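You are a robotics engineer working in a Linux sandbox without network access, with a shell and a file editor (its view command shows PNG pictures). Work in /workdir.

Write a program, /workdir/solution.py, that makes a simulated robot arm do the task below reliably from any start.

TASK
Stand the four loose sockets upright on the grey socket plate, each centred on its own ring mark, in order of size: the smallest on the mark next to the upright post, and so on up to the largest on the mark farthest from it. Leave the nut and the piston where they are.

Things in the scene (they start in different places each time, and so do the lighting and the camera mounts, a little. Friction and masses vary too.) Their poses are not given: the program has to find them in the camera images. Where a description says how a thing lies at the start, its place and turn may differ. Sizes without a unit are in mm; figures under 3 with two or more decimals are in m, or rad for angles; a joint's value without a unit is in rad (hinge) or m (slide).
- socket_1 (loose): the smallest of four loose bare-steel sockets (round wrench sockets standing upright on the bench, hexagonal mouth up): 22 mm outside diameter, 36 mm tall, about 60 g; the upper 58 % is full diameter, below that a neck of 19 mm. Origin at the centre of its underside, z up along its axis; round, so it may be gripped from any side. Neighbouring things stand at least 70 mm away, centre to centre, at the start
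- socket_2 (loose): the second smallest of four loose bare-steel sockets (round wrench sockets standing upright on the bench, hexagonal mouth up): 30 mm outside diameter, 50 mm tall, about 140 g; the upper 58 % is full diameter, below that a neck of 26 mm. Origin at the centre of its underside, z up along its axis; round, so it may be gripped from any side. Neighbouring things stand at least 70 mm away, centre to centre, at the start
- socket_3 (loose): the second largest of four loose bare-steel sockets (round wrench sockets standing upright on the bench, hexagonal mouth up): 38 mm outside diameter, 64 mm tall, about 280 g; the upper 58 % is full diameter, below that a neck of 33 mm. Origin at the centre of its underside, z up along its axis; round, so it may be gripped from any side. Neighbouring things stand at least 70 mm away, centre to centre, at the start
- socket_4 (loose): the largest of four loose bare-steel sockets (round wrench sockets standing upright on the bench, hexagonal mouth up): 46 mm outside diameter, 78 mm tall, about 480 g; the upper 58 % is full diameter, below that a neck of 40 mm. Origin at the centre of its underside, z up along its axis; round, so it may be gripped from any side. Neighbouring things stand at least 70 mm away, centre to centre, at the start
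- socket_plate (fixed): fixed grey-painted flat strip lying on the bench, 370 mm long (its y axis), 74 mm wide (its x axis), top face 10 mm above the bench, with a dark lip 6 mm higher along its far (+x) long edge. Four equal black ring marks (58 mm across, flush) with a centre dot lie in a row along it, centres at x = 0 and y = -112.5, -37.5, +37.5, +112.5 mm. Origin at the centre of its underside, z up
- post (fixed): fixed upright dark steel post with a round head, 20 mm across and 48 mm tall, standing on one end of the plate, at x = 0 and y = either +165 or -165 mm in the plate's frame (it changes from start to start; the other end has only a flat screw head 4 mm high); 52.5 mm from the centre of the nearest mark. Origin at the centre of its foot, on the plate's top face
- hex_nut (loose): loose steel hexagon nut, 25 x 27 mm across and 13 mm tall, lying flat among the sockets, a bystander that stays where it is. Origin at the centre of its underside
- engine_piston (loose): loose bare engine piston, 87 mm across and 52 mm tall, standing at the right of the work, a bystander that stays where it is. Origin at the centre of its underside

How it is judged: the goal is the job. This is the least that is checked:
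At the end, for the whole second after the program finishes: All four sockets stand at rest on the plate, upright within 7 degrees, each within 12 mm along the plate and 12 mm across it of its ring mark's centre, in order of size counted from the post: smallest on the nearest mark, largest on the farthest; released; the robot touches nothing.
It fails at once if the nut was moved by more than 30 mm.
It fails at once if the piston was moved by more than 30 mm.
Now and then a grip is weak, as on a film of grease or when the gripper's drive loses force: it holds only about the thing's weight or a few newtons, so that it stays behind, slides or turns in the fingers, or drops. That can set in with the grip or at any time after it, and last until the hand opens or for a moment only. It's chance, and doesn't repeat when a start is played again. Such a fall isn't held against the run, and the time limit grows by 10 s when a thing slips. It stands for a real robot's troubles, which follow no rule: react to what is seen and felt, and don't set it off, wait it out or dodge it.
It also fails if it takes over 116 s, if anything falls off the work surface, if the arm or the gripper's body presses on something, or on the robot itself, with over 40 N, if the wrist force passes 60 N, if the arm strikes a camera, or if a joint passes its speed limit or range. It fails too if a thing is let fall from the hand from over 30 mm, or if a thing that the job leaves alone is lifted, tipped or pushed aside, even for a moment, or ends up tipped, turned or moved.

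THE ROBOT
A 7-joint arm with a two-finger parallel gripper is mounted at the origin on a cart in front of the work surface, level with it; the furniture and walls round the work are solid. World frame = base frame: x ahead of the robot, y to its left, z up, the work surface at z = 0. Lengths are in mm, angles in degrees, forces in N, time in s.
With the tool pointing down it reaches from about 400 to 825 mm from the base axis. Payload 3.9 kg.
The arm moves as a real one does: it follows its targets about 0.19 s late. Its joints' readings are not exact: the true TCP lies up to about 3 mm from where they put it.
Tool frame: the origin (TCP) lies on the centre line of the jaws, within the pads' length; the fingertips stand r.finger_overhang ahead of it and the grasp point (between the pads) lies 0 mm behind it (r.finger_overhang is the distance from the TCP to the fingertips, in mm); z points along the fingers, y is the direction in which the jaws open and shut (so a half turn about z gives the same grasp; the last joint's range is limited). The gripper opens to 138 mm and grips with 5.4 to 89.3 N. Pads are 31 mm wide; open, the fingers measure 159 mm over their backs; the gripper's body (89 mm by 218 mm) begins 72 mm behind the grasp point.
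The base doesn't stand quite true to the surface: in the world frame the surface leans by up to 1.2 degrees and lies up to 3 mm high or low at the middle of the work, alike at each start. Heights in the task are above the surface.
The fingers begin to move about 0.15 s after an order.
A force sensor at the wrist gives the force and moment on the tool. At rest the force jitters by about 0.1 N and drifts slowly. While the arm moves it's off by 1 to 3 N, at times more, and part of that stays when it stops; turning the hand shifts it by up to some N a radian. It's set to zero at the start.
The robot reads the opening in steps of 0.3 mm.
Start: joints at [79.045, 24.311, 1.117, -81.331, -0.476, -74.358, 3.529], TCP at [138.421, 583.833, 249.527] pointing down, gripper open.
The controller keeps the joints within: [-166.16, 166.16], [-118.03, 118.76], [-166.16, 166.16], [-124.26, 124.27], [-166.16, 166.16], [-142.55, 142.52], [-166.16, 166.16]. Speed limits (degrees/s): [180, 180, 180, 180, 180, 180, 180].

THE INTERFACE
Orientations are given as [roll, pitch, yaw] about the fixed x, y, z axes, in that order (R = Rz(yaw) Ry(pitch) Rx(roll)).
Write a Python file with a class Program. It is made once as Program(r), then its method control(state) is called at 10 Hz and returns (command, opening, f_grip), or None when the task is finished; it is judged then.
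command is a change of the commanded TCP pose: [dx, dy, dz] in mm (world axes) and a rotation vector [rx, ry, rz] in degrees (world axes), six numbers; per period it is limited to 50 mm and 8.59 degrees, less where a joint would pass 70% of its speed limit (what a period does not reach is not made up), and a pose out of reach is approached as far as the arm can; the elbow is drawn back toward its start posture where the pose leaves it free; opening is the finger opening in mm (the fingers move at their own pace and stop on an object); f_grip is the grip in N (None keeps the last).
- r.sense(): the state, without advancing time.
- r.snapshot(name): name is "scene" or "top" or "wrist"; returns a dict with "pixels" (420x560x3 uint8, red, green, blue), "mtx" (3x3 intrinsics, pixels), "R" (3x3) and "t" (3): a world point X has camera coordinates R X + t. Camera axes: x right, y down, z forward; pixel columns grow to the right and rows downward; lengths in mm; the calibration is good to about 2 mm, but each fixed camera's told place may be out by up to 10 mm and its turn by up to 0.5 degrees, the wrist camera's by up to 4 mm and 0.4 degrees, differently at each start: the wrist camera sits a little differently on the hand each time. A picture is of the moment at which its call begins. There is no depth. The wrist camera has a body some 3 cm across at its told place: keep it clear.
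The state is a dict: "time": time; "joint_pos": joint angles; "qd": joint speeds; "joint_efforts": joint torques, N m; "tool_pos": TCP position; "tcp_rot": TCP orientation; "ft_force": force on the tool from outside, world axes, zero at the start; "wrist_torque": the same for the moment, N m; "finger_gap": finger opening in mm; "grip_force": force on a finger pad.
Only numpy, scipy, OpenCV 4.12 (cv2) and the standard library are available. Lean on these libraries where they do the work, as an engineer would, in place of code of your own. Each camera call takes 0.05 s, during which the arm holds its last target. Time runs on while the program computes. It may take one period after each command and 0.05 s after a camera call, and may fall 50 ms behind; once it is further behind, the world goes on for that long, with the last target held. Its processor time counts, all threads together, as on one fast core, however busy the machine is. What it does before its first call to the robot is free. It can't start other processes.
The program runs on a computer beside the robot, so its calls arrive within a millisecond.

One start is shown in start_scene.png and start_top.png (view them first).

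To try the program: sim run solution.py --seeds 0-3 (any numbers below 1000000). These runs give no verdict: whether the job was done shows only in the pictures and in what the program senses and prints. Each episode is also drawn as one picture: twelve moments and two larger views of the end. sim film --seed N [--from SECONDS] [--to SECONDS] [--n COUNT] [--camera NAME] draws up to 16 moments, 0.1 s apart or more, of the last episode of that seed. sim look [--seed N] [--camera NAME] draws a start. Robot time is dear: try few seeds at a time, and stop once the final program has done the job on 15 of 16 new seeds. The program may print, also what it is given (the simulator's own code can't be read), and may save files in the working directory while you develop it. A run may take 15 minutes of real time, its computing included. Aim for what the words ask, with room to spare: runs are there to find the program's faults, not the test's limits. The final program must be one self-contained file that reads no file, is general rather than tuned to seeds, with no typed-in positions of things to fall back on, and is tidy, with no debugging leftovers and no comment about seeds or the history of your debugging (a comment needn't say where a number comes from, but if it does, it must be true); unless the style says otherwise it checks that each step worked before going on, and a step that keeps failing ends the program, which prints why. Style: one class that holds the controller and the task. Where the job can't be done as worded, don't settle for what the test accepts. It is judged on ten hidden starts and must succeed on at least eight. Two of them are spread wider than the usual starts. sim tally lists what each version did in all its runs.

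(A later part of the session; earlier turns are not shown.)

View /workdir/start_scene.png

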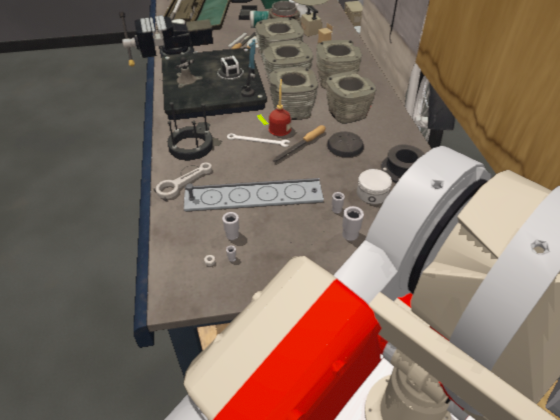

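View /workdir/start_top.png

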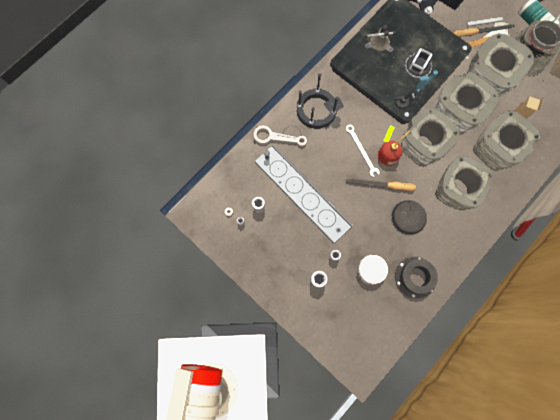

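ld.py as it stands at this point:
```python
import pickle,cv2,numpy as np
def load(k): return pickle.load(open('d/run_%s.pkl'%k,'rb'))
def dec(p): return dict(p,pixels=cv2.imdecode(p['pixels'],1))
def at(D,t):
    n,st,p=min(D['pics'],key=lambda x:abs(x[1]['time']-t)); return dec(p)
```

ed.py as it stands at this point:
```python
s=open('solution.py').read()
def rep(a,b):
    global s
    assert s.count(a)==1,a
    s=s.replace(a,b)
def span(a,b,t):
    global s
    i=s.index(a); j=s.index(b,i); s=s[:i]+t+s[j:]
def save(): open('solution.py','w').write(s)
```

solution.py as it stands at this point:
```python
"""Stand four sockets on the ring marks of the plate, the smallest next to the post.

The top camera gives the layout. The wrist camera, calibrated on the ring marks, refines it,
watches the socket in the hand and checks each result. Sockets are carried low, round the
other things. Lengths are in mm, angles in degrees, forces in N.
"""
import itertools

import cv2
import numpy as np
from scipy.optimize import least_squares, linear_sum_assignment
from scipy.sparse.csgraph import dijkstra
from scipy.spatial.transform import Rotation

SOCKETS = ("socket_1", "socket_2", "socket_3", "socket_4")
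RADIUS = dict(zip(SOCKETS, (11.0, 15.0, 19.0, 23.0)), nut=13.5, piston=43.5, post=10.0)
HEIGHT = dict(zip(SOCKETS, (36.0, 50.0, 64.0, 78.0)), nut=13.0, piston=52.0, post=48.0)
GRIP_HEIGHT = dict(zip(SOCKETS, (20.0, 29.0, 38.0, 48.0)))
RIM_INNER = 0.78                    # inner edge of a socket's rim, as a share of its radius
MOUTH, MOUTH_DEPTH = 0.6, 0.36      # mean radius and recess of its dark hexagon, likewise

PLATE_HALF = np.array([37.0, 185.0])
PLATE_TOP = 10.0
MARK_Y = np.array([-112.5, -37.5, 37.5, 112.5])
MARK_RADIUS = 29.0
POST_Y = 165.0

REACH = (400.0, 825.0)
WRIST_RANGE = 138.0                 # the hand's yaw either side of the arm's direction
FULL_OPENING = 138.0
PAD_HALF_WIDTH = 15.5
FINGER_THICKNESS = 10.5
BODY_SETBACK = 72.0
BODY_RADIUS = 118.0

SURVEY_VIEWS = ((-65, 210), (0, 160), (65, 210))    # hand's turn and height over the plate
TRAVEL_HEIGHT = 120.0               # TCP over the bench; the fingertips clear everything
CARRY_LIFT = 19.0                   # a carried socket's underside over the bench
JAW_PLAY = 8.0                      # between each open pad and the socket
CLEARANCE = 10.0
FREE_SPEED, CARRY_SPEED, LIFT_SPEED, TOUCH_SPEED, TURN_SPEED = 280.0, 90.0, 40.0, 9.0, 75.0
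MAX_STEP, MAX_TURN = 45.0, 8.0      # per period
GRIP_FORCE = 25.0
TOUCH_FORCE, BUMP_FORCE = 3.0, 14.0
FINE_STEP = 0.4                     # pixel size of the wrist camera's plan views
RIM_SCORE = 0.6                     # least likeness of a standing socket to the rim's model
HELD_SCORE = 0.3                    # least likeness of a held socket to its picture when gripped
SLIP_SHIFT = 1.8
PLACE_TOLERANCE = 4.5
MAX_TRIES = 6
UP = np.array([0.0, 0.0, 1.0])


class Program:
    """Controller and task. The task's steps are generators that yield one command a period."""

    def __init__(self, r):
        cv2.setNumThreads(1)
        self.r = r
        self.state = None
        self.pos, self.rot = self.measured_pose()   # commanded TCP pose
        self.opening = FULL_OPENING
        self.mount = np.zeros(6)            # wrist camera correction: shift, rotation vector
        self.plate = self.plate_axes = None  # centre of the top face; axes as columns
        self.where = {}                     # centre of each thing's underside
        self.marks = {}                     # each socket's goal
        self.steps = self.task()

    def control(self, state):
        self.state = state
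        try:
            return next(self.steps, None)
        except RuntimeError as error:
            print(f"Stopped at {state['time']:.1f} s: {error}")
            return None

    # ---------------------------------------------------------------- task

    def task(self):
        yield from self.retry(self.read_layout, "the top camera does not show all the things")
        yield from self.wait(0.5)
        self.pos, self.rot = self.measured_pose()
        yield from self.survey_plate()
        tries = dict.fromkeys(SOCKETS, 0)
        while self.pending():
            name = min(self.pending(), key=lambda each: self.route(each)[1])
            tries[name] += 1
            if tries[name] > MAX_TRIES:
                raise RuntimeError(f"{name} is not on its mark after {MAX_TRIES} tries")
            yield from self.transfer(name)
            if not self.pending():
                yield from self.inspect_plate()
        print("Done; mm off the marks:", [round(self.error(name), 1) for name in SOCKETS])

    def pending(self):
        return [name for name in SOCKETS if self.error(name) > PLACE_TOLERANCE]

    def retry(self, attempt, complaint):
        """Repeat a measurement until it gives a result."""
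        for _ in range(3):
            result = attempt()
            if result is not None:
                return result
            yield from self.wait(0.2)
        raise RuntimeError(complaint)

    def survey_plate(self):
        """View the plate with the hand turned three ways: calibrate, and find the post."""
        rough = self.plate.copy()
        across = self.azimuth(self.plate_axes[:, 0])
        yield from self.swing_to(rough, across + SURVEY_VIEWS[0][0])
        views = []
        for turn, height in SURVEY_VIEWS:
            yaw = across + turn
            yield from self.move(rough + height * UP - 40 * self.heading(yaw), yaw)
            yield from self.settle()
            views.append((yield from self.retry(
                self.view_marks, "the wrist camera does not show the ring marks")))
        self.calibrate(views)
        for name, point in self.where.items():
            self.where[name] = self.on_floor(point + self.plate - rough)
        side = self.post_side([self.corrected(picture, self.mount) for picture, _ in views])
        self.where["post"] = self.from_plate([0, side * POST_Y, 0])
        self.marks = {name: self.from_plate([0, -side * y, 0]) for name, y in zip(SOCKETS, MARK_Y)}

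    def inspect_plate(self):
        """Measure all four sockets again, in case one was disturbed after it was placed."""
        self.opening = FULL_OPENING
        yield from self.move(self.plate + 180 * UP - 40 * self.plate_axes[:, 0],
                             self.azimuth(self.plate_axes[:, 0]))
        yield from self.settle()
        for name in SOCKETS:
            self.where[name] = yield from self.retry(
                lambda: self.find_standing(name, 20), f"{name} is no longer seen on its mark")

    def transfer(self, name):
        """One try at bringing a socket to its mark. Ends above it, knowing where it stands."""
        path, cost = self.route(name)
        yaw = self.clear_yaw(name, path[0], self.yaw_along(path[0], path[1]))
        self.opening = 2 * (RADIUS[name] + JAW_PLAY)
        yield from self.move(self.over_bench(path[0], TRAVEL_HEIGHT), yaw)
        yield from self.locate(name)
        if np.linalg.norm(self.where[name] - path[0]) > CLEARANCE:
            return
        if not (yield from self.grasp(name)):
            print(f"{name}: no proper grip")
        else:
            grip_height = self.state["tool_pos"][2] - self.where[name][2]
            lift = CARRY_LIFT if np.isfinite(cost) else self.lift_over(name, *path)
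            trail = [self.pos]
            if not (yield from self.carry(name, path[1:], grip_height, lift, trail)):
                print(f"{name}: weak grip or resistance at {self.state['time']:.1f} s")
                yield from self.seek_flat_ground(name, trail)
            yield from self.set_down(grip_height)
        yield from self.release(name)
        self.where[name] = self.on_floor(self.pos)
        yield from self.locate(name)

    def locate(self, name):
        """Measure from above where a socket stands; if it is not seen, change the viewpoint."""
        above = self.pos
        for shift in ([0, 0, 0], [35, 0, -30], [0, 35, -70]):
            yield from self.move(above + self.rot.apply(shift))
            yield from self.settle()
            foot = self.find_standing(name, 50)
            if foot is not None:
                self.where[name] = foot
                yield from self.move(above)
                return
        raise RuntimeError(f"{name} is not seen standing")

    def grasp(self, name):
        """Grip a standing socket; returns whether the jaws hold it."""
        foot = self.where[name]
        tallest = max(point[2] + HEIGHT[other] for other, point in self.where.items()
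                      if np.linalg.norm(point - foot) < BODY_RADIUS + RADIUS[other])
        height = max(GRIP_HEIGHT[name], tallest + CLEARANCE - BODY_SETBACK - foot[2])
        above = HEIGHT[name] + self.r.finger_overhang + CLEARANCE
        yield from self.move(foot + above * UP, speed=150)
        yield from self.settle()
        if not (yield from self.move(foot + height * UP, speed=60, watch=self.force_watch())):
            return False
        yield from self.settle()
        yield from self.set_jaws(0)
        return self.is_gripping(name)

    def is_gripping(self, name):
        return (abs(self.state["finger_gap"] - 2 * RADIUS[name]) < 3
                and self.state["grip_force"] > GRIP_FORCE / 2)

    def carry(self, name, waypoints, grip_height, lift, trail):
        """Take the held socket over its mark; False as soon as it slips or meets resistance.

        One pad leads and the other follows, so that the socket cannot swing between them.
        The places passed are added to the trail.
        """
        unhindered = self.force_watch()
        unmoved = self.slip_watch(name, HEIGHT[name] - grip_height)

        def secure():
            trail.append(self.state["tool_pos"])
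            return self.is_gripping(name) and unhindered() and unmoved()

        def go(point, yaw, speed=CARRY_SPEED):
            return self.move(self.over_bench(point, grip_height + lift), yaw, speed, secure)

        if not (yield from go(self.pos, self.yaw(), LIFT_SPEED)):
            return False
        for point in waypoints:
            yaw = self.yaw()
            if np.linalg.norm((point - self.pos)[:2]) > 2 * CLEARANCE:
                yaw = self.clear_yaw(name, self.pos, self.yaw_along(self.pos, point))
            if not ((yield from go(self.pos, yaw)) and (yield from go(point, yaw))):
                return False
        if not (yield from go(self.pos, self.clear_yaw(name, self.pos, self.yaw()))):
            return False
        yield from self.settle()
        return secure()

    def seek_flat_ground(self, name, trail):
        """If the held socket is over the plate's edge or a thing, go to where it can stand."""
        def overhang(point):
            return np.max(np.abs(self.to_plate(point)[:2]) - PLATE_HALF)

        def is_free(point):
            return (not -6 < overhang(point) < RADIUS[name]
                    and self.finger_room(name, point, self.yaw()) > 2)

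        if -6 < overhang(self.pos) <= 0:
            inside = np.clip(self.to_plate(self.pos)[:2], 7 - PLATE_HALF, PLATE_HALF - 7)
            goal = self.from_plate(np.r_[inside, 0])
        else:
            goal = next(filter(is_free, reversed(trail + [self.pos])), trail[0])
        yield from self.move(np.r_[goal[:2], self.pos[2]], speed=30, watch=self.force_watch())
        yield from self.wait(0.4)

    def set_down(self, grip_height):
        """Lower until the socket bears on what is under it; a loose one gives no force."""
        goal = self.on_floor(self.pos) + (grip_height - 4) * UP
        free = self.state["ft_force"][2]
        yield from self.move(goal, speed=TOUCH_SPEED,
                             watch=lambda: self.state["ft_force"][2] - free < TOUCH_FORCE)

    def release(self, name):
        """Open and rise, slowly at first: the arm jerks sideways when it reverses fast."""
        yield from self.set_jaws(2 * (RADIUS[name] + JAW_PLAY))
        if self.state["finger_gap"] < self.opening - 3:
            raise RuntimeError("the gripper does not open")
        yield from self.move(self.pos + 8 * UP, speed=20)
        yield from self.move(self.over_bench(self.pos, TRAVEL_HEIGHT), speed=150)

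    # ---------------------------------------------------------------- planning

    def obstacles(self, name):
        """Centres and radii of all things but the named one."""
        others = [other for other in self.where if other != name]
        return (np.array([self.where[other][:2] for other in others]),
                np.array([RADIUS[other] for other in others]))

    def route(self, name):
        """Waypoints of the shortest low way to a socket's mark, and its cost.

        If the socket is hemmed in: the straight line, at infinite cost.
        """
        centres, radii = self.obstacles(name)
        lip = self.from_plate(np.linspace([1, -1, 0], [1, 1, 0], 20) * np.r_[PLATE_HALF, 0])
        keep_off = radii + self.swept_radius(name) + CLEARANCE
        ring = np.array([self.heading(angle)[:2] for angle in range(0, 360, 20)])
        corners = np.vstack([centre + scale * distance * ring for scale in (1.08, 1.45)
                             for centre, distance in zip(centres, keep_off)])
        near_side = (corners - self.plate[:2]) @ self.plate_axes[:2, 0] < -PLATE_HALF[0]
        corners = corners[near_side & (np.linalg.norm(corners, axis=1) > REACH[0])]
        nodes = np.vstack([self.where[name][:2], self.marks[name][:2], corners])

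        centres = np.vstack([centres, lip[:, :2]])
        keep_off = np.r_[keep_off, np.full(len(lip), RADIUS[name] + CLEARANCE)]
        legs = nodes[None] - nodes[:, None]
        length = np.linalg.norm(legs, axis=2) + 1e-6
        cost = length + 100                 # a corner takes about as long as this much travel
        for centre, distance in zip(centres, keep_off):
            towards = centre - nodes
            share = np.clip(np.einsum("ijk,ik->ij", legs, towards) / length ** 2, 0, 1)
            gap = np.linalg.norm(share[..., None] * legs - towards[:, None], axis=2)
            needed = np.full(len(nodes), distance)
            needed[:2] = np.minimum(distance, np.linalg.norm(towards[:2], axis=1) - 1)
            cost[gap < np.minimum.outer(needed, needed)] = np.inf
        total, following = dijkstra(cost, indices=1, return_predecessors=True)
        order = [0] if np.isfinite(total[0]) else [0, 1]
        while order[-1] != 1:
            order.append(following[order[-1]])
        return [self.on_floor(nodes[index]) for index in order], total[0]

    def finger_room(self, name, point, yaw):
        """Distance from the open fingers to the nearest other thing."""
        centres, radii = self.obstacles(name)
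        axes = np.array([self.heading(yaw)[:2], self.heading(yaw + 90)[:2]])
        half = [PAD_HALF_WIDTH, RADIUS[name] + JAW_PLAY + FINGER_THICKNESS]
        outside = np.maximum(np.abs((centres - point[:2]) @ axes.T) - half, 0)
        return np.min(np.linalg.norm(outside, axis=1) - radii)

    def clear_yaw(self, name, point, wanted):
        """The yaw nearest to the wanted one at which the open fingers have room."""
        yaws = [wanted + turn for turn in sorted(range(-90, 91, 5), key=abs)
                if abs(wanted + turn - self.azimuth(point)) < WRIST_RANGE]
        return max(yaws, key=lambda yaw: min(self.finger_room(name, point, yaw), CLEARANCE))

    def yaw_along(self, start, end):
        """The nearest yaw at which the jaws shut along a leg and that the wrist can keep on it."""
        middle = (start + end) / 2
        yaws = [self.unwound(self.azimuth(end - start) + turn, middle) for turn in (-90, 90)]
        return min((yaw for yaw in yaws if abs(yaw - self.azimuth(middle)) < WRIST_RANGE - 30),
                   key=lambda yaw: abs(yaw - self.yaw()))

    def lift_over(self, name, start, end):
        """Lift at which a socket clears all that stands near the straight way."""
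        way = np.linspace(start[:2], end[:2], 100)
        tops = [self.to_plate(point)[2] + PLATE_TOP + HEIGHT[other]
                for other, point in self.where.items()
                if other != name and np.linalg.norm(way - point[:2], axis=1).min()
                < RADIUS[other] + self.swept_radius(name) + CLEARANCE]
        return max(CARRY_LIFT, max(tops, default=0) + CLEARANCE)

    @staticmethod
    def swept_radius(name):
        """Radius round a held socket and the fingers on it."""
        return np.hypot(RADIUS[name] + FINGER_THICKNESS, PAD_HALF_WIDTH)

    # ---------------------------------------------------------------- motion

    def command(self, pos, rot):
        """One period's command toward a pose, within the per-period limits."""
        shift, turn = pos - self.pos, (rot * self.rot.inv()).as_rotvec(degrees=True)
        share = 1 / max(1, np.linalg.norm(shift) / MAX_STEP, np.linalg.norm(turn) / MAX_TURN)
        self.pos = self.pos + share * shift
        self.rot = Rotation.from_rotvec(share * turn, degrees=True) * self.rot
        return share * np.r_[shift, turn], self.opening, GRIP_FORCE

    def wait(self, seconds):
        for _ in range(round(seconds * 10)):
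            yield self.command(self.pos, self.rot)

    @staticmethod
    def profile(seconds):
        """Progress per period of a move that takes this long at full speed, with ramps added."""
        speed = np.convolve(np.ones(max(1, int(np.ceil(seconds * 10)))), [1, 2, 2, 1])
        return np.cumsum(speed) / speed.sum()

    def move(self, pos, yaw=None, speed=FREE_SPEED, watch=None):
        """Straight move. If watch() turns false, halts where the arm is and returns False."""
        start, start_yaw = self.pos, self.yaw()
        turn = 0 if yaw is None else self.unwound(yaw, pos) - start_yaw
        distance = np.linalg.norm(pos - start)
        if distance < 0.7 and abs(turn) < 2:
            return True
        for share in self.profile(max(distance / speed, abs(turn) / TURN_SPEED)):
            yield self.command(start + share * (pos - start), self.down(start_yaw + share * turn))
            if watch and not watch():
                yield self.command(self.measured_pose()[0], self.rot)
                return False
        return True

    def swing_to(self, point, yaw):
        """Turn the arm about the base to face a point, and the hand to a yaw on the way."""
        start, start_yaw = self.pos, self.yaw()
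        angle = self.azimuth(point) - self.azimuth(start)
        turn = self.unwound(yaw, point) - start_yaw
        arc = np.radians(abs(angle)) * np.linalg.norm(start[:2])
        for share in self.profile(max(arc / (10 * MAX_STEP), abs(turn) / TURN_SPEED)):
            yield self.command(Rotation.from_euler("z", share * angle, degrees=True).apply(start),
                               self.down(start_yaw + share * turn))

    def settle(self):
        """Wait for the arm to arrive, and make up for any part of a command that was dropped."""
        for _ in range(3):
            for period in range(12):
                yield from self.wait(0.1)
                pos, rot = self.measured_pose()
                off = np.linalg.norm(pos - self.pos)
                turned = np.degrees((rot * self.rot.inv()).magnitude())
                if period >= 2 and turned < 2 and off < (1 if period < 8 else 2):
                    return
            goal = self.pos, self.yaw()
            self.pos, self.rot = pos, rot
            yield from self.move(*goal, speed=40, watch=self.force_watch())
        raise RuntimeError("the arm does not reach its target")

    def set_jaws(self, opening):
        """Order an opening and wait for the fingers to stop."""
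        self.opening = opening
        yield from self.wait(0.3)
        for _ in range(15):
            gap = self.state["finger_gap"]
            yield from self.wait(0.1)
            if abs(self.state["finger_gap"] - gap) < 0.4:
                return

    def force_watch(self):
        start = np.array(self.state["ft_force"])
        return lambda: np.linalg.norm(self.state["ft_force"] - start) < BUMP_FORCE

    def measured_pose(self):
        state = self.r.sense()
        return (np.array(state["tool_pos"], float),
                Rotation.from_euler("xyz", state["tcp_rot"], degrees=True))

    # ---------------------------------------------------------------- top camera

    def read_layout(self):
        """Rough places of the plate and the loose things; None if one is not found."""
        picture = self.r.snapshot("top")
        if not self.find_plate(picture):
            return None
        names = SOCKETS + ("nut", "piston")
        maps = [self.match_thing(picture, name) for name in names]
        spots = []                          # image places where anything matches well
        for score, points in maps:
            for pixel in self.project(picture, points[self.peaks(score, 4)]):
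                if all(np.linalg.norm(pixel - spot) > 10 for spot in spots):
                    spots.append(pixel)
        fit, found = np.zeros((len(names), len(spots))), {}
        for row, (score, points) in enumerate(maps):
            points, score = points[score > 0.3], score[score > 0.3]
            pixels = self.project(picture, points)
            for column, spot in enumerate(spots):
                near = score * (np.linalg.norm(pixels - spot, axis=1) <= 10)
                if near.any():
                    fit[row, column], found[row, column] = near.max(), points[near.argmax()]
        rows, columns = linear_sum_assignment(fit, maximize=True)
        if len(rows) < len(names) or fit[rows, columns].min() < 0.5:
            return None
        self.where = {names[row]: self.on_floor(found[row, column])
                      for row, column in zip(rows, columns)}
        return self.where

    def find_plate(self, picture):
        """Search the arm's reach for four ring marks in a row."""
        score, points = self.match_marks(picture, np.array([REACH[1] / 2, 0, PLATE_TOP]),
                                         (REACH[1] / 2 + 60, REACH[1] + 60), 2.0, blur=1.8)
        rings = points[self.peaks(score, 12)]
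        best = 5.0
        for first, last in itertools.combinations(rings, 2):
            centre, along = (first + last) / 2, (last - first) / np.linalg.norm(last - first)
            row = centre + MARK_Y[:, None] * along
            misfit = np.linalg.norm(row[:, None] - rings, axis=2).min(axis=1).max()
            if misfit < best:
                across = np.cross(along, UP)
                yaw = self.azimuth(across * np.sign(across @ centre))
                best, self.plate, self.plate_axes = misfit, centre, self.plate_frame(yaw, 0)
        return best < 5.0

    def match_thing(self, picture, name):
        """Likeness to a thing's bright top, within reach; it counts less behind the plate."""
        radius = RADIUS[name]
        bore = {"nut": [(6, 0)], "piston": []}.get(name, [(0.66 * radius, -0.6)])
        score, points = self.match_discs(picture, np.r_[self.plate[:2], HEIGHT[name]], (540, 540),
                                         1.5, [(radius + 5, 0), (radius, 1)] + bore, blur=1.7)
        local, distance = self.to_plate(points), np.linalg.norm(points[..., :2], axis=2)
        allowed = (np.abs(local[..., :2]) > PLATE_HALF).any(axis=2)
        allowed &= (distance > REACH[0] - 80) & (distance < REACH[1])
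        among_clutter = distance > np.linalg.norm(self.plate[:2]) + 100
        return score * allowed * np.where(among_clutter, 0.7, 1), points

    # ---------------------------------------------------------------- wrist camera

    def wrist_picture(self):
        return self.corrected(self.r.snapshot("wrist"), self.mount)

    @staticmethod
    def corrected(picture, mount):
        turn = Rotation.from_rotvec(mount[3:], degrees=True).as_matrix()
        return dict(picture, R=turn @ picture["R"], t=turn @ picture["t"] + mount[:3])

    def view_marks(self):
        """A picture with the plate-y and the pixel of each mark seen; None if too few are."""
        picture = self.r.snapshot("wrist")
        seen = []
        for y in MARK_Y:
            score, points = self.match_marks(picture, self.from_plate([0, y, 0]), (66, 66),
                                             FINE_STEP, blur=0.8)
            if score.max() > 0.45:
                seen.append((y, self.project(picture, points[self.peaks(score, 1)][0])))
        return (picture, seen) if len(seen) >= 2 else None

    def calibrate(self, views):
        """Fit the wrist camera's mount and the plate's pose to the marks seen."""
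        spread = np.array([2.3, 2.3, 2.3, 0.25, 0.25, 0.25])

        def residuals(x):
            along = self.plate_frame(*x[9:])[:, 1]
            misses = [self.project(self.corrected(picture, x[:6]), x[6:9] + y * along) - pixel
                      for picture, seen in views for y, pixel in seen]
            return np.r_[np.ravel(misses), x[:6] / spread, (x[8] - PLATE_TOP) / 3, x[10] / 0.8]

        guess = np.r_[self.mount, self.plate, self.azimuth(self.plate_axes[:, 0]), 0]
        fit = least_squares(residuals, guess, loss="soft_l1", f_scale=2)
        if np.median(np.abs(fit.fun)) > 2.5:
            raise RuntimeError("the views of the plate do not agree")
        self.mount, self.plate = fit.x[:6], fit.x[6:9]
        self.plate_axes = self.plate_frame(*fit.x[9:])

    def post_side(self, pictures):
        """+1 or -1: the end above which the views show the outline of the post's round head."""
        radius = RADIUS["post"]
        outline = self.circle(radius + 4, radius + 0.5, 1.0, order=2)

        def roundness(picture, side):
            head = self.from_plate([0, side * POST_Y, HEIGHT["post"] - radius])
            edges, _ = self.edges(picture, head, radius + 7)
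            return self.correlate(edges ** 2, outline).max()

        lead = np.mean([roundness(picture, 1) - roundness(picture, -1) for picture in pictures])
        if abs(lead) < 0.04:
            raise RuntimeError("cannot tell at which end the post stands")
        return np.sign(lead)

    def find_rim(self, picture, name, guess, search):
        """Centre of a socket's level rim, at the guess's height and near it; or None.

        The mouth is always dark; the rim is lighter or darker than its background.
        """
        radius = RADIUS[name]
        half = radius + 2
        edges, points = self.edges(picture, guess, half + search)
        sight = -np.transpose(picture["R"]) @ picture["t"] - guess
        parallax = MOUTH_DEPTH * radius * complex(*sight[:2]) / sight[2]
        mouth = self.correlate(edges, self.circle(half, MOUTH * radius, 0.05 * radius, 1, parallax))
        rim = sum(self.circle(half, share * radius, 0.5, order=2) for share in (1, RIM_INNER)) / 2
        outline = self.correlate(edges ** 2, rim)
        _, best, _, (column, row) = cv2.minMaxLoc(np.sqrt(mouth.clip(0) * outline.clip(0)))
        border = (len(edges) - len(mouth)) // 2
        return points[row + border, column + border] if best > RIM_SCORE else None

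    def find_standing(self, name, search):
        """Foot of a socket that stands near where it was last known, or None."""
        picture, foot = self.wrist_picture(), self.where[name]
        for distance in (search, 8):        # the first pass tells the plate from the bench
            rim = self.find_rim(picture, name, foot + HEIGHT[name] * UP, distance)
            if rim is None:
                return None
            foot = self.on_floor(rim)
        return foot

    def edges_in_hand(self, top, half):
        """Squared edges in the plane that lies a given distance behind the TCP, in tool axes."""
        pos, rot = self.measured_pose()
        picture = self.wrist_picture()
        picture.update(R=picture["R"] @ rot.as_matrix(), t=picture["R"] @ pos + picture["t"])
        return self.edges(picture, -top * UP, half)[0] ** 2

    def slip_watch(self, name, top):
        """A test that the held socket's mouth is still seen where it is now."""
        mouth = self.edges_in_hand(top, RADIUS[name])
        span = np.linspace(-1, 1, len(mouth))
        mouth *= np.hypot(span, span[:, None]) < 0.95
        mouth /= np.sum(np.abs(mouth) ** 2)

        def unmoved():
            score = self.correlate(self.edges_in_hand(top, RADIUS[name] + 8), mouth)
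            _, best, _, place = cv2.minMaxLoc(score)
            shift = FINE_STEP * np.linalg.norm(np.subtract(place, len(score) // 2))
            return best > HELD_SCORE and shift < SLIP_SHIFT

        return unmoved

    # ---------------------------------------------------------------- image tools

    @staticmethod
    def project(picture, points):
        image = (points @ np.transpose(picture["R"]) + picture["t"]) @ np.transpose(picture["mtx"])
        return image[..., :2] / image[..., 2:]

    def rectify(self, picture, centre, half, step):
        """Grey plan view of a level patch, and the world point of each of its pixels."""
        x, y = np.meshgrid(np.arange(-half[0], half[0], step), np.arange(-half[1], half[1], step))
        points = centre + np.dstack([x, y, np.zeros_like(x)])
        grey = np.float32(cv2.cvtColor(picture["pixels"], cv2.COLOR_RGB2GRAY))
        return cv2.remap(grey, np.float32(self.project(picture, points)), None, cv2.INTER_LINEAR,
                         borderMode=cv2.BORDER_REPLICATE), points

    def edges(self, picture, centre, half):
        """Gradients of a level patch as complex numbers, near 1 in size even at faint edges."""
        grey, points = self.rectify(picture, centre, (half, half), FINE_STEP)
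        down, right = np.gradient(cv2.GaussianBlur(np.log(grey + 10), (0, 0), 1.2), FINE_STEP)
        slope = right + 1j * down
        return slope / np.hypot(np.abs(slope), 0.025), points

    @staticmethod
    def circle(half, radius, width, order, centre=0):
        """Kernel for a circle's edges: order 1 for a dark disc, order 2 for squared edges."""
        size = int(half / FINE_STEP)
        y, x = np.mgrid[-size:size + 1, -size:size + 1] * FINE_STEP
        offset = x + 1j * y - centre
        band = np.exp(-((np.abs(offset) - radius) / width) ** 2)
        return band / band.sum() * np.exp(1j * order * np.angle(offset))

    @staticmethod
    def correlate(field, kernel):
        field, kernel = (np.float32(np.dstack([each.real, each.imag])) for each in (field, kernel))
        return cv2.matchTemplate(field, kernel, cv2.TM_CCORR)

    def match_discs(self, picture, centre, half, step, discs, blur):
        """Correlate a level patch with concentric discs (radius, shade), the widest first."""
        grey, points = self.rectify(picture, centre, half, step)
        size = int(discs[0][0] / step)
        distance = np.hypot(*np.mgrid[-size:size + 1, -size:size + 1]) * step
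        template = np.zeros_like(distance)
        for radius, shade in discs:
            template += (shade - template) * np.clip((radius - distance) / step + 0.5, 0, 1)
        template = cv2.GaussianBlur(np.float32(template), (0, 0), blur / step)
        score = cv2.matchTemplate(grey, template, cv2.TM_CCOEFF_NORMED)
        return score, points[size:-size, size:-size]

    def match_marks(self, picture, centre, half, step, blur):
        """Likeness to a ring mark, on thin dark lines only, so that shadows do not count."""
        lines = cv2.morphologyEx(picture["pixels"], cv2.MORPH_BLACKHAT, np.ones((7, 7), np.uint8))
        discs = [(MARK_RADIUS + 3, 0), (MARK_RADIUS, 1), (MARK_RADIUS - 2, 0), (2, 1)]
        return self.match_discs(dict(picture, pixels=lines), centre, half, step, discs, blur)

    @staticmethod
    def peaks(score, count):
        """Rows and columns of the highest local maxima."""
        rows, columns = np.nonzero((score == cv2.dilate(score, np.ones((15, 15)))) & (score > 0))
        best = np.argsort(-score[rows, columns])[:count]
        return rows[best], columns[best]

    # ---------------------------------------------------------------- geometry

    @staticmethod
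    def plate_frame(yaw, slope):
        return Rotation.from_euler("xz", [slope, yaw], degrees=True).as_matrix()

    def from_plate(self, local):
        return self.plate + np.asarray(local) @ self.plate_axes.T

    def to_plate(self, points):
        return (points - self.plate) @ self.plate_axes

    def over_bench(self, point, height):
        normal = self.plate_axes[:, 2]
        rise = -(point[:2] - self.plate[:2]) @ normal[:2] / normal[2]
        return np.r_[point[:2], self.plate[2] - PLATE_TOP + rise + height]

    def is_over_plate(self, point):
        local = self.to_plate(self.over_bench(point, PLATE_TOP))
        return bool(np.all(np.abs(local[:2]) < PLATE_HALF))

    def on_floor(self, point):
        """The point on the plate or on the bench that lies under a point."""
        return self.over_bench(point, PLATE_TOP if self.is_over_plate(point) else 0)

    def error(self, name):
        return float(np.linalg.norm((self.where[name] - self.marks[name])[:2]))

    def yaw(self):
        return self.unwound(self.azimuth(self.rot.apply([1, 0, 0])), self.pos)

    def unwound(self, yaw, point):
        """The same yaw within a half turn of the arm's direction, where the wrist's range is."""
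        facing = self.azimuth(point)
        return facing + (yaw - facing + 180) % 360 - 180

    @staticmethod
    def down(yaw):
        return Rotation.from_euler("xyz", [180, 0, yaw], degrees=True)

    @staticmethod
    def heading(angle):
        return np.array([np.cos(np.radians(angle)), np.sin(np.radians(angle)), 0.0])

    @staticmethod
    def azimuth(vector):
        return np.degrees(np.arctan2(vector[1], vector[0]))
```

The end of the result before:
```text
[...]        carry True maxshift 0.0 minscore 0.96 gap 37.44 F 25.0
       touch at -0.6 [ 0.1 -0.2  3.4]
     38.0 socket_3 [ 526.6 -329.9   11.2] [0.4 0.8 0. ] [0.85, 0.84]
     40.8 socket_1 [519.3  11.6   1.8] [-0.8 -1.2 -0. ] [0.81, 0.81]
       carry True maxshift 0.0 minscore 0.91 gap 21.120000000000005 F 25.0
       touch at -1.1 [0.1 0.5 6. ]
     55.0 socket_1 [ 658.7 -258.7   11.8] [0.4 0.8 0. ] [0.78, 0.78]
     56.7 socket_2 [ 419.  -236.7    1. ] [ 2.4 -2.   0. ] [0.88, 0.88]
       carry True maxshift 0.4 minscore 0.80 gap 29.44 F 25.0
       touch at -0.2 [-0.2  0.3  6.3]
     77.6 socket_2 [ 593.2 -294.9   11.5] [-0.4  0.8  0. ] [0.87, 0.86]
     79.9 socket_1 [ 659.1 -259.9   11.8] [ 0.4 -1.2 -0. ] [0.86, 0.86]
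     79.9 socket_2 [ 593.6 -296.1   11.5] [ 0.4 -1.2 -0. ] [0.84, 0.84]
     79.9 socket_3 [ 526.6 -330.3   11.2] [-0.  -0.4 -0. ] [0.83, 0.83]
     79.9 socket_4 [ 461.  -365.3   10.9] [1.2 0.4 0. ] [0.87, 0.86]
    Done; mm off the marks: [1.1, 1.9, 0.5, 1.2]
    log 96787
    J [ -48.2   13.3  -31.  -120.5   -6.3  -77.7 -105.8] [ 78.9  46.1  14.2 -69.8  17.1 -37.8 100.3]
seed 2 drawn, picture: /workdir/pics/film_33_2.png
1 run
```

```bash
cd /workdir; cat > t5.py <<'E'
from ld import *
import glob,solution as S
np.set_printoptions(precision=2,suppress=True,linewidth=200)
m=cv2.minMaxLoc;SC=[]
cv2.minMaxLoc=lambda a:(SC.append(m(a)[1]),m(a))[1]
class R:
    def sense(s): return dict(tool_pos=[0,0,0],tcp_rot=[0,0,0])
O={n:[] for n in S.SOCKETS}
for k in [f[6:-4] for f in glob.glob('d/run_*')]:
    D=load(k);p=S.Program(R());p.__dict__.update(D['v'])
    for _,st,q in D['pics'][4:-4]:
        g=st['finger_gap']/2; tp=st['tool_pos']
        if tp[2]>110:
            n=min(S.SOCKETS,key=lambda n:abs(S.RADIUS[n]+8-g));SC.clear()
            for d in range(3,11):
                S.MOUTH_DEPTH=d/S.RADIUS[n]; p.find_rim(p.corrected(dec(q),p.mount),n,p.on_floor(tp)+S.UP*S.HEIGHT[n],10)
            O[n].append(SC[:])
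print(list(range(3,11)))
for n in O: print(n,np.mean(O[n],0))
E
python3 t5.py
```

```text
[3, 4, 5, 6, 7, 8, 9, 10]
socket_1 [0.79 0.82 0.84 0.86 0.87 0.87 0.86 0.85]
socket_2 [0.81 0.84 0.87 0.88 0.9  0.9  0.91 0.9 ]
socket_3 [0.8  0.83 0.86 0.88 0.89 0.9  0.91 0.91]
socket_4 [0.75 0.8  0.83 0.86 0.88 0.89 0.9  0.9 ]
```

```bash
cd /workdir; python3 - <<'E'
from ed import *
span("MOUTH, MOUTH_DEPTH =","\nPLATE_HALF","MOUTH = 0.6                         # radius of its dark hexagon, likewise\nMOUTH_DEPTH = 8.0                   # how far below the rim the hexagon appears\n")
rep("MOUTH_DEPTH * radius *","MOUTH_DEPTH *")
save()
E
sim run solution.py --seeds 200-203 | tee l.txt; [ $(grep -c Done l.txt) = 4 ] && sim run solution.py --seeds 204-215; sim tally | tail -3
```

```text
seed 200: ran (77.1 s, 0.65 s of it while the program computed)
  peaks (forces smoothed over 0.04 s; joint_speed as a share of its limit): {'wrist_N': 9.23, 'joint_speed': 0.41}
  printed:
    Done; mm off the marks: [0.5, 1.2, 1.5, 3.2]
seed 201: ran (77.5 s, 0.95 s of it while the program computed)
  peaks (forces smoothed over 0.04 s; joint_speed as a share of its limit): {'wrist_N': 7.3, 'joint_speed': 0.44}
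  printed:
    Done; mm off the marks: [1.5, 2.0, 0.8, 1.2]
seed 202: ran (97.74 s, 0.74 s of it while the program computed)
  peaks (forces smoothed over 0.04 s; joint_speed as a share of its limit): {'wrist_N': 8.93, 'joint_speed': 0.41}
  printed:
    socket_2: weak grip or resistance at 30.3 s
    socket_1: weak grip or resistance at 53.0 s
    Done; mm off the marks: [0.8, 1.4, 2.6, 1.4]
seed 203: ran (72.71 s, 0.56 s of it while the program computed)
  peaks (forces smoothed over 0.04 s; joint_speed as a share of its limit): {'wrist_N': 6.78, 'joint_speed': 0.44}
  printed:
    Done; mm off the marks: [1.2, 0.9, 0.5, 0.8]
seed 200 drawn, picture: /workdir/pics/film_37_200.png
seed 201 drawn, picture: /workdir/pics/film_37_201.png
seed 202 drawn, picture: /workdir/pics/film_37_202.png
seed 203 drawn, picture: /workdir/pics/film_37_203.png
4 run
seed 204: ran (79.44 s, 1.14 s of it while the program computed)
  peaks (forces smoothed over 0.04 s; joint_speed as a share of its limit): {'wrist_N': 8.42, 'joint_speed': 0.41}
  printed:
    Done; mm off the marks: [0.6, 1.7, 0.5, 0.5]
seed 205: ran (78.28 s, 0.88 s of it while the program computed)
  peaks (forces smoothed over 0.04 s; joint_speed as a share of its limit): {'wrist_N': 8.5, 'joint_speed': 0.42}
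  printed:
    Done; mm off the marks: [0.2, 1.1, 2.2, 1.7]
seed 206: ran (90.73 s, 0.68 s of it while the program computed)
  peaks (forces smoothed over 0.04 s; joint_speed as a share of its limit): {'wrist_N': 8.6, 'joint_speed': 0.41}
  printed:
    socket_1: weak grip or resistance at 28.7 s
    Done; mm off the marks: [1.5, 2.2, 2.6, 1.8]
seed 207: ran (76.06 s, 1.01 s of it while the program computed)
  peaks (forces smoothed over 0.04 s; joint_speed as a share of its limit): {'wrist_N': 9.88, 'joint_speed': 0.41}
  printed:
    Done; mm off the marks: [1.0, 1.1, 1.6, 1.6]
seed 208: ran (75.71 s, 0.66 s of it while the program computed)
  peaks (forces smoothed over 0.04 s; joint_speed as a share of its limit): {'wrist_N': 11.64, 'joint_speed': 0.41}
  printed:
    Done; mm off the marks: [0.5, 0.4, 2.1, 1.4]
seed 209: ran (84.52 s, 0.47 s of it while the program computed)
  peaks (forces smoothed over 0.04 s; joint_speed as a share of its limit): {'wrist_N': 9.07, 'joint_speed': 0.45}
  printed:
    Done; mm off the marks: [2.2, 0.8, 0.7, 0.8]
seed 210: ran (79.47 s, 0.62 s of it while the program computed)
  peaks (forces smoothed over 0.04 s; joint_speed as a share of its limit): {'wrist_N': 6.37, 'joint_speed': 0.41}
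  printed:
    Done; mm off the marks: [0.4, 1.0, 0.9, 1.6]
seed 211: ran (84.88 s, 0.68 s of it while the program computed)
  peaks (forces smoothed over 0.04 s; joint_speed as a share of its limit): {'wrist_N': 9.4, 'joint_speed': 0.52}
  printed:
    Done; mm off the marks: [1.0, 1.0, 0.8, 2.5]
seed 212: ran (85.0 s, 0.75 s of it while the program computed)
  peaks (forces smoothed over 0.04 s; joint_speed as a share of its limit): {'wrist_N': 10.9, 'joint_speed': 0.4}
  printed:
    socket_4: weak grip or resistance at 31.4 s
    Done; mm off the marks: [0.6, 1.0, 1.1, 1.8]
seed 213: ran (88.13 s, 0.72 s of it while the program computed)
  peaks (forces smoothed over 0.04 s; joint_speed as a share of its limit): {'wrist_N': 7.48, 'joint_speed': 0.41}
  printed:
    socket_4: weak grip or resistance at 30.0 s
    Done; mm off the marks: [1.5, 1.4, 0.9, 1.2]
seed 214: ran (90.33 s, 0.58 s of it while the program computed)
  peaks (forces smoothed over 0.04 s; joint_speed as a share of its limit): {'wrist_N': 7.13, 'joint_speed': 0.42}
  printed:
    socket_1: weak grip or resistance at 59.3 s
    socket_1: weak grip or resistance at 66.4 s
    Done; mm off the marks: [0.9, 1.0, 0.2, 1.1]
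seed 215: ran (78.15 s, 0.55 s of it while the program computed)
  peaks (forces smoothed over 0.04 s; joint_speed as a share of its limit): {'wrist_N': 9.54, 'joint_speed': 0.4}
  printed:
    Done; mm off the marks: [1.8, 2.2, 2.2, 1.7]
seed 204 drawn, picture: /workdir/pics/film_49_204.png
seed 205 drawn, picture: /workdir/pics/film_49_205.png
seed 206 drawn, picture: /workdir/pics/film_49_206.png
seed 207 drawn, picture: /workdir/pics/film_49_207.png
seed 208 drawn, picture: /workdir/pics/film_49_208.png
seed 209 drawn, picture: /workdir/pics/film_49_209.png
seed 210 drawn, picture: /workdir/pics/film_49_210.png
seed 211 drawn, picture: /workdir/pics/film_49_211.png
seed 212 drawn, picture: /workdir/pics/film_49_212.png
seed 213 drawn, picture: /workdir/pics/film_49_213.png
seed 214 drawn, picture: /workdir/pics/film_49_214.png
seed 215 drawn, picture: /workdir/pics/film_49_215.png
12 run
version 12, dev.py: 1 runs, on seeds 107; peak wrist force 7 N, highest fall 4 mm, largest shift of a thing to be left alone 0 mm
version 13, dev.py: 1 runs, on seeds 2; peak wrist force 7 N, highest fall 0 mm, largest shift of a thing to be left alone 0 mm
version 14, solution.py as it stands: 16 runs, on seeds 200-215; peak wrist force 12 N, highest fall 0 mm, largest shift of a thing to be left alone 0 mm
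```

```bash
cd /workdir; python3 -c "
import cv2,glob,numpy as np
I=[]
for s in range(200,216):
    i=cv2.convertScaleAbs(cv2.imread(glob.glob('pics/film_*_%d.png'%s)[0])[720:980,50:550],alpha=1.7);cv2.putText(i,str(s),(5,20),0,.7,(0,255,255),2);I.append(i)
cv2.imwrite('o.png',np.vstack([np.hstack(I[k:k+4]) for k in range(0,16,4)]))"; sim tally; sed -n 1,240p solution.py; for w in $(grep -oP '(?<=def )\w+|^[A-Z_]+' solution.py); do [ $(grep -cw $w solution.py) -lt 2 ] && echo unused $w; done; true
```

View /workdir/o.png

```text
versions 1-2: 3 runs
version 3, dev.py: 1 runs, on seeds 0; peak wrist force 0 N, highest fall 0 mm, largest shift of a thing to be left alone 0 mm
version 4, dev.py: 1 runs, on seeds 0; peak wrist force 10 N, highest fall 0 mm, largest shift of a thing to be left alone 0 mm
version 5, dev.py: 4 runs, on seeds 0-3; peak wrist force 10 N, highest fall 0 mm, largest shift of a thing to be left alone 0 mm
version 6, dev.py: 6 runs, on seeds 2-7; peak wrist force 4 N, highest fall 0 mm, largest shift of a thing to be left alone 0 mm
version 7, dev.py: 5 runs, on seeds 2-3,7,10,12; peak wrist force 10 N, highest fall 0 mm, largest shift of a thing to be left alone 0 mm
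version 8, dev.py: 1 runs, on seeds 3; peak wrist force 9 N, highest fall 2 mm, largest shift of a thing to be left alone 0 mm
version 9, dev.py: 1 runs, on seeds 1; peak wrist force 7 N, highest fall 0 mm, largest shift of a thing to be left alone 0 mm
version 10, solution.py: 8 runs, on seeds 100-107; peak wrist force 15 N, highest fall 0 mm, largest shift of a thing to be left alone 0 mm
version 11, dev.py: 1 runs, on seeds 107; peak wrist force 8 N, highest fall 0 mm, largest shift of a thing to be left alone 0 mm
version 12, dev.py: 1 runs, on seeds 107; peak wrist force 7 N, highest fall 4 mm, largest shift of a thing to be left alone 0 mm
version 13, dev.py: 1 runs, on seeds 2; peak wrist force 7 N, highest fall 0 mm, largest shift of a thing to be left alone 0 mm
version 14, solution.py as it stands: 16 runs, on seeds 200-215; peak wrist force 12 N, highest fall 0 mm, largest shift of a thing to be left alone 0 mm
"""Stand four sockets on the ring marks of the plate, the smallest next to the post.

The top camera gives the layout. The wrist camera, calibrated on the ring marks, refines it,
watches the socket in the hand and checks each result. Sockets are carried low, round the
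other things. Lengths are in mm, angles in degrees, forces in N.
"""
import itertools

import cv2
import numpy as np
from scipy.optimize import least_squares, linear_sum_assignment
from scipy.sparse.csgraph import dijkstra
from scipy.spatial.transform import Rotation

SOCKETS = ("socket_1", "socket_2", "socket_3", "socket_4")
RADIUS = dict(zip(SOCKETS, (11.0, 15.0, 19.0, 23.0)), nut=13.5, piston=43.5, post=10.0)
HEIGHT = dict(zip(SOCKETS, (36.0, 50.0, 64.0, 78.0)), nut=13.0, piston=52.0, post=48.0)
GRIP_HEIGHT = dict(zip(SOCKETS, (20.0, 29.0, 38.0, 48.0)))
RIM_INNER = 0.78                    # inner edge of a socket's rim, as a share of its radius
MOUTH = 0.6                         # radius of its dark hexagon, likewise
MOUTH_DEPTH = 8.0                   # how far below the rim the hexagon appears

PLATE_HALF = np.array([37.0, 185.0])
PLATE_TOP = 10.0
MARK_Y = np.array([-112.5, -37.5, 37.5, 112.5])
MARK_RADIUS = 29.0
POST_Y = 165.0

REACH = (400.0, 825.0)
WRIST_RANGE = 138.0                 # the hand's yaw either side of the arm's direction
FULL_OPENING = 138.0
PAD_HALF_WIDTH = 15.5
FINGER_THICKNESS = 10.5
BODY_SETBACK = 72.0
BODY_RADIUS = 118.0

SURVEY_VIEWS = ((-65, 210), (0, 160), (65, 210))    # hand's turn and height over the plate
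TRAVEL_HEIGHT = 120.0               # TCP over the bench; the fingertips clear everything
CARRY_LIFT = 19.0                   # a carried socket's underside over the bench
JAW_PLAY = 8.0                      # between each open pad and the socket
CLEARANCE = 10.0
FREE_SPEED, CARRY_SPEED, LIFT_SPEED, TOUCH_SPEED, TURN_SPEED = 280.0, 90.0, 40.0, 9.0, 75.0
MAX_STEP, MAX_TURN = 45.0, 8.0      # per period
GRIP_FORCE = 25.0
TOUCH_FORCE, BUMP_FORCE = 3.0, 14.0
FINE_STEP = 0.4                     # pixel size of the wrist camera's plan views
RIM_SCORE = 0.6                     # least likeness of a standing socket to the rim's model
HELD_SCORE = 0.3                    # least likeness of a held socket to its picture when gripped
SLIP_SHIFT = 1.8
PLACE_TOLERANCE = 4.5
MAX_TRIES = 6
UP = np.array([0.0, 0.0, 1.0])


class Program:
    """Controller and task. The task's steps are generators that yield one command a period."""

    def __init__(self, r):
        cv2.setNumThreads(1)
        self.r = r
        self.state = None
        self.pos, self.rot = self.measured_pose()   # commanded TCP pose
        self.opening = FULL_OPENING
        self.mount = np.zeros(6)            # wrist camera correction: shift, rotation vector
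        self.plate = self.plate_axes = None  # centre of the top face; axes as columns
        self.where = {}                     # centre of each thing's underside
        self.marks = {}                     # each socket's goal
        self.steps = self.task()

    def control(self, state):
        self.state = state
        try:
            return next(self.steps, None)
        except RuntimeError as error:
            print(f"Stopped at {state['time']:.1f} s: {error}")
            return None

    # ---------------------------------------------------------------- task

    def task(self):
        yield from self.retry(self.read_layout, "the top camera does not show all the things")
        yield from self.wait(0.5)
        self.pos, self.rot = self.measured_pose()
        yield from self.survey_plate()
        tries = dict.fromkeys(SOCKETS, 0)
        while self.pending():
            name = min(self.pending(), key=lambda each: self.route(each)[1])
            tries[name] += 1
            if tries[name] > MAX_TRIES:
                raise RuntimeError(f"{name} is not on its mark after {MAX_TRIES} tries")
            yield from self.transfer(name)
            if not self.pending():
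                yield from self.inspect_plate()
        print("Done; mm off the marks:", [round(self.error(name), 1) for name in SOCKETS])

    def pending(self):
        return [name for name in SOCKETS if self.error(name) > PLACE_TOLERANCE]

    def retry(self, attempt, complaint):
        """Repeat a measurement until it gives a result."""
        for _ in range(3):
            result = attempt()
            if result is not None:
                return result
            yield from self.wait(0.2)
        raise RuntimeError(complaint)

    def survey_plate(self):
        """View the plate with the hand turned three ways: calibrate, and find the post."""
        rough = self.plate.copy()
        across = self.azimuth(self.plate_axes[:, 0])
        yield from self.swing_to(rough, across + SURVEY_VIEWS[0][0])
        views = []
        for turn, height in SURVEY_VIEWS:
            yaw = across + turn
            yield from self.move(rough + height * UP - 40 * self.heading(yaw), yaw)
            yield from self.settle()
            views.append((yield from self.retry(
                self.view_marks, "the wrist camera does not show the ring marks")))
        self.calibrate(views)
        for name, point in self.where.items():
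            self.where[name] = self.on_floor(point + self.plate - rough)
        side = self.post_side([self.corrected(picture, self.mount) for picture, _ in views])
        self.where["post"] = self.from_plate([0, side * POST_Y, 0])
        self.marks = {name: self.from_plate([0, -side * y, 0]) for name, y in zip(SOCKETS, MARK_Y)}

    def inspect_plate(self):
        """Measure all four sockets again, in case one was disturbed after it was placed."""
        self.opening = FULL_OPENING
        yield from self.move(self.plate + 180 * UP - 40 * self.plate_axes[:, 0],
                             self.azimuth(self.plate_axes[:, 0]))
        yield from self.settle()
        for name in SOCKETS:
            self.where[name] = yield from self.retry(
                lambda: self.find_standing(name, 20), f"{name} is no longer seen on its mark")

    def transfer(self, name):
        """One try at bringing a socket to its mark. Ends above it, knowing where it stands."""
        path, cost = self.route(name)
        yaw = self.clear_yaw(name, path[0], self.yaw_along(path[0], path[1]))
        self.opening = 2 * (RADIUS[name] + JAW_PLAY)
        yield from self.move(self.over_bench(path[0], TRAVEL_HEIGHT), yaw)
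        yield from self.locate(name)
        if np.linalg.norm(self.where[name] - path[0]) > CLEARANCE:
            return
        if not (yield from self.grasp(name)):
            print(f"{name}: no proper grip")
        else:
            grip_height = self.state["tool_pos"][2] - self.where[name][2]
            lift = CARRY_LIFT if np.isfinite(cost) else self.lift_over(name, *path)
            trail = [self.pos]
            if not (yield from self.carry(name, path[1:], grip_height, lift, trail)):
                print(f"{name}: weak grip or resistance at {self.state['time']:.1f} s")
                yield from self.seek_flat_ground(name, trail)
            yield from self.set_down(grip_height)
        yield from self.release(name)
        self.where[name] = self.on_floor(self.pos)
        yield from self.locate(name)

    def locate(self, name):
        """Measure from above where a socket stands; if it is not seen, change the viewpoint."""
        above = self.pos
        for shift in ([0, 0, 0], [35, 0, -30], [0, 35, -70]):
            yield from self.move(above + self.rot.apply(shift))
            yield from self.settle()
            foot = self.find_standing(name, 50)
            if foot is not None:
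                self.where[name] = foot
                yield from self.move(above)
                return
        raise RuntimeError(f"{name} is not seen standing")

    def grasp(self, name):
        """Grip a standing socket; returns whether the jaws hold it."""
        foot = self.where[name]
        tallest = max(point[2] + HEIGHT[other] for other, point in self.where.items()
                      if np.linalg.norm(point - foot) < BODY_RADIUS + RADIUS[other])
        height = max(GRIP_HEIGHT[name], tallest + CLEARANCE - BODY_SETBACK - foot[2])
        above = HEIGHT[name] + self.r.finger_overhang + CLEARANCE
        yield from self.move(foot + above * UP, speed=150)
        yield from self.settle()
        if not (yield from self.move(foot + height * UP, speed=60, watch=self.force_watch())):
            return False
        yield from self.settle()
        yield from self.set_jaws(0)
        return self.is_gripping(name)

    def is_gripping(self, name):
        return (abs(self.state["finger_gap"] - 2 * RADIUS[name]) < 3
                and self.state["grip_force"] > GRIP_FORCE / 2)

    def carry(self, name, waypoints, grip_height, lift, trail):
        """Take the held socket over its mark; False as soon as it slips or meets resistance.

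        One pad leads and the other follows, so that the socket cannot swing between them.
        The places passed are added to the trail.
        """
        unhindered = self.force_watch()
        unmoved = self.slip_watch(name, HEIGHT[name] - grip_height)

        def secure():
            trail.append(self.state["tool_pos"])
            return self.is_gripping(name) and unhindered() and unmoved()

        def go(point, yaw, speed=CARRY_SPEED):
            return self.move(self.over_bench(point, grip_height + lift), yaw, speed, secure)

        if not (yield from go(self.pos, self.yaw(), LIFT_SPEED)):
            return False
        for point in waypoints:
            yaw = self.yaw()
            if np.linalg.norm((point - self.pos)[:2]) > 2 * CLEARANCE:
                yaw = self.clear_yaw(name, self.pos, self.yaw_along(self.pos, point))
            if not ((yield from go(self.pos, yaw)) and (yield from go(point, yaw))):
                return False
        if not (yield from go(self.pos, self.clear_yaw(name, self.pos, self.yaw()))):
            return False
        yield from self.settle()
        return secure()

    def seek_flat_ground(self, name, trail):
        """If the held socket is over the plate's edge or a thing, go to where it can stand."""
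        def overhang(point):
            return np.max(np.abs(self.to_plate(point)[:2]) - PLATE_HALF)

        def is_free(point):
            return (not -6 < overhang(point) < RADIUS[name]
                    and self.finger_room(name, point, self.yaw()) > 2)

        if -6 < overhang(self.pos) <= 0:
            inside = np.clip(self.to_plate(self.pos)[:2], 7 - PLATE_HALF, PLATE_HALF - 7)
            goal = self.from_plate(np.r_[inside, 0])
        else:
            goal = next(filter(is_free, reversed(trail + [self.pos])), trail[0])
        yield from self.move(np.r_[goal[:2], self.pos[2]], speed=30, watch=self.force_watch())
        yield from self.wait(0.4)

    def set_down(self, grip_height):
        """Lower until the socket bears on what is under it; a loose one gives no force."""
        goal = self.on_floor(self.pos) + (grip_height - 4) * UP
unused __init__
unused control
```

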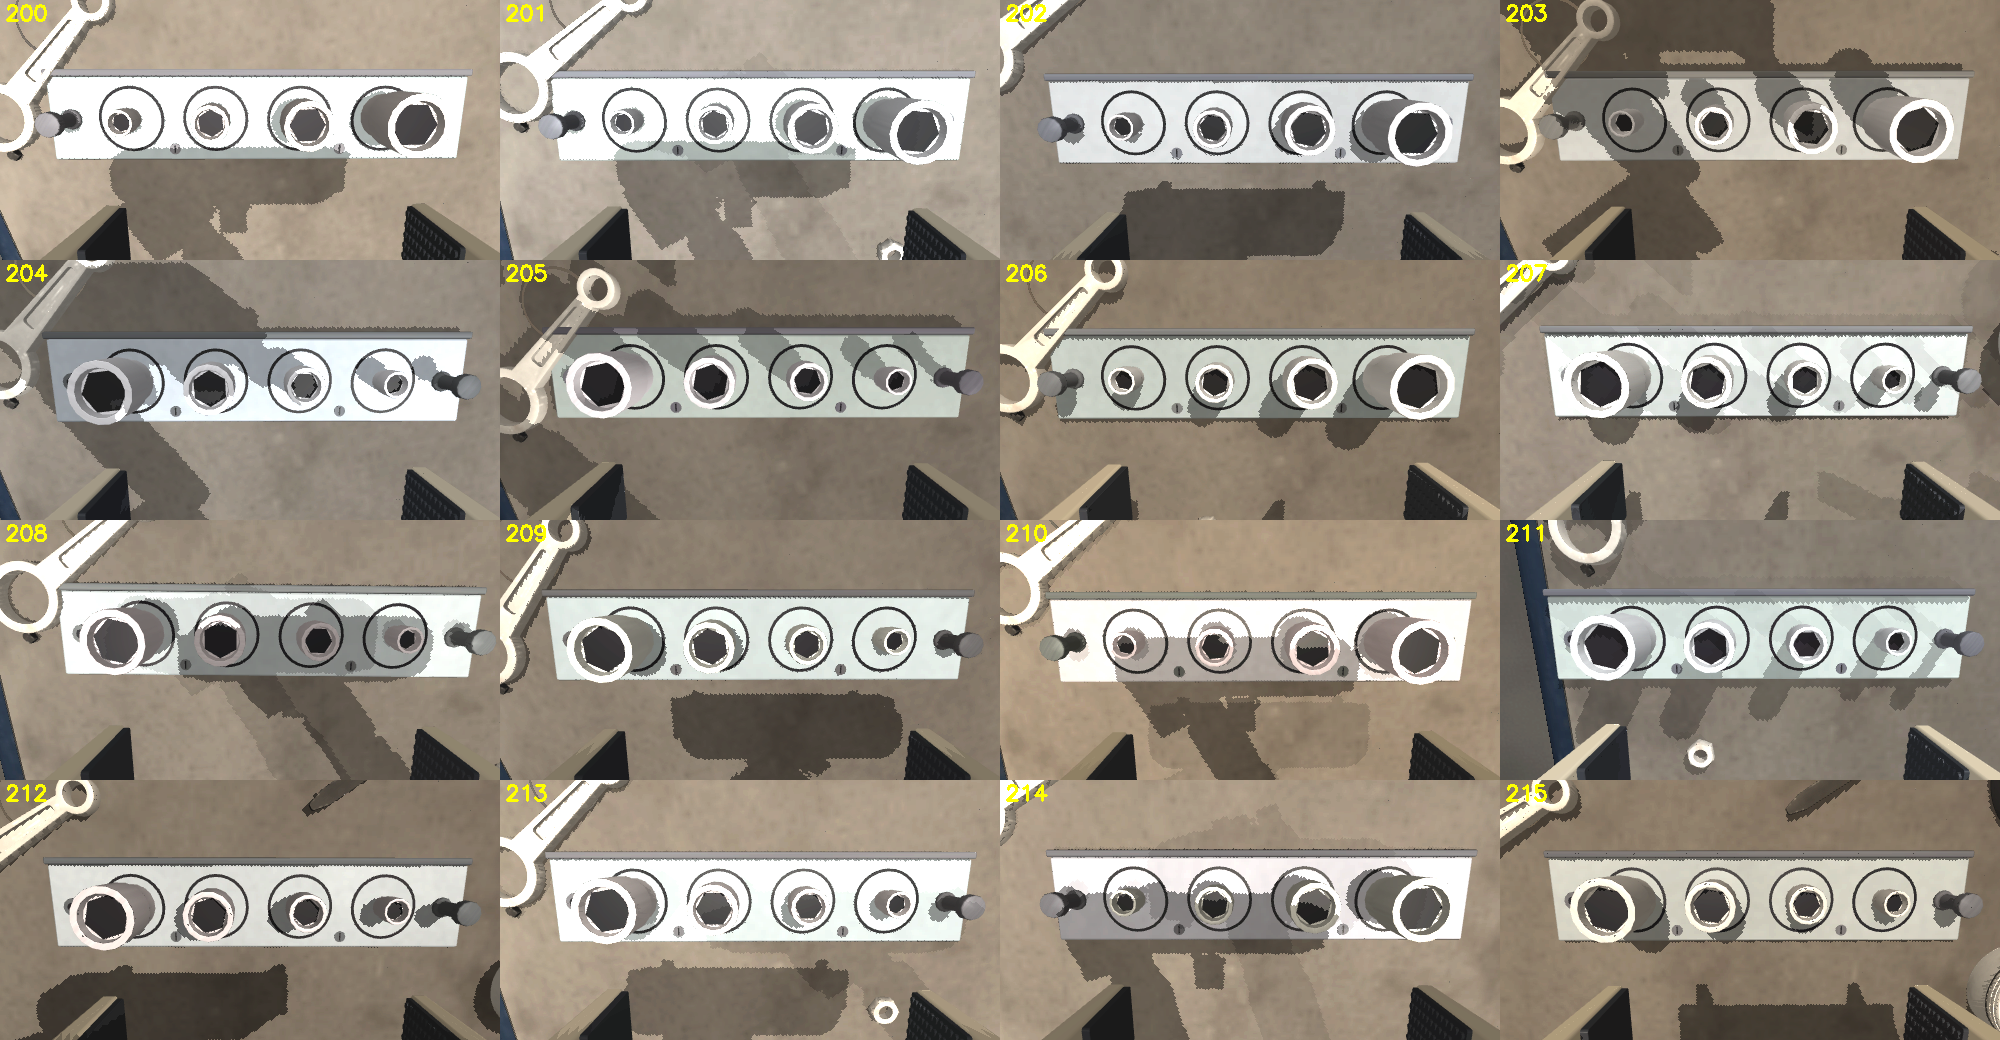

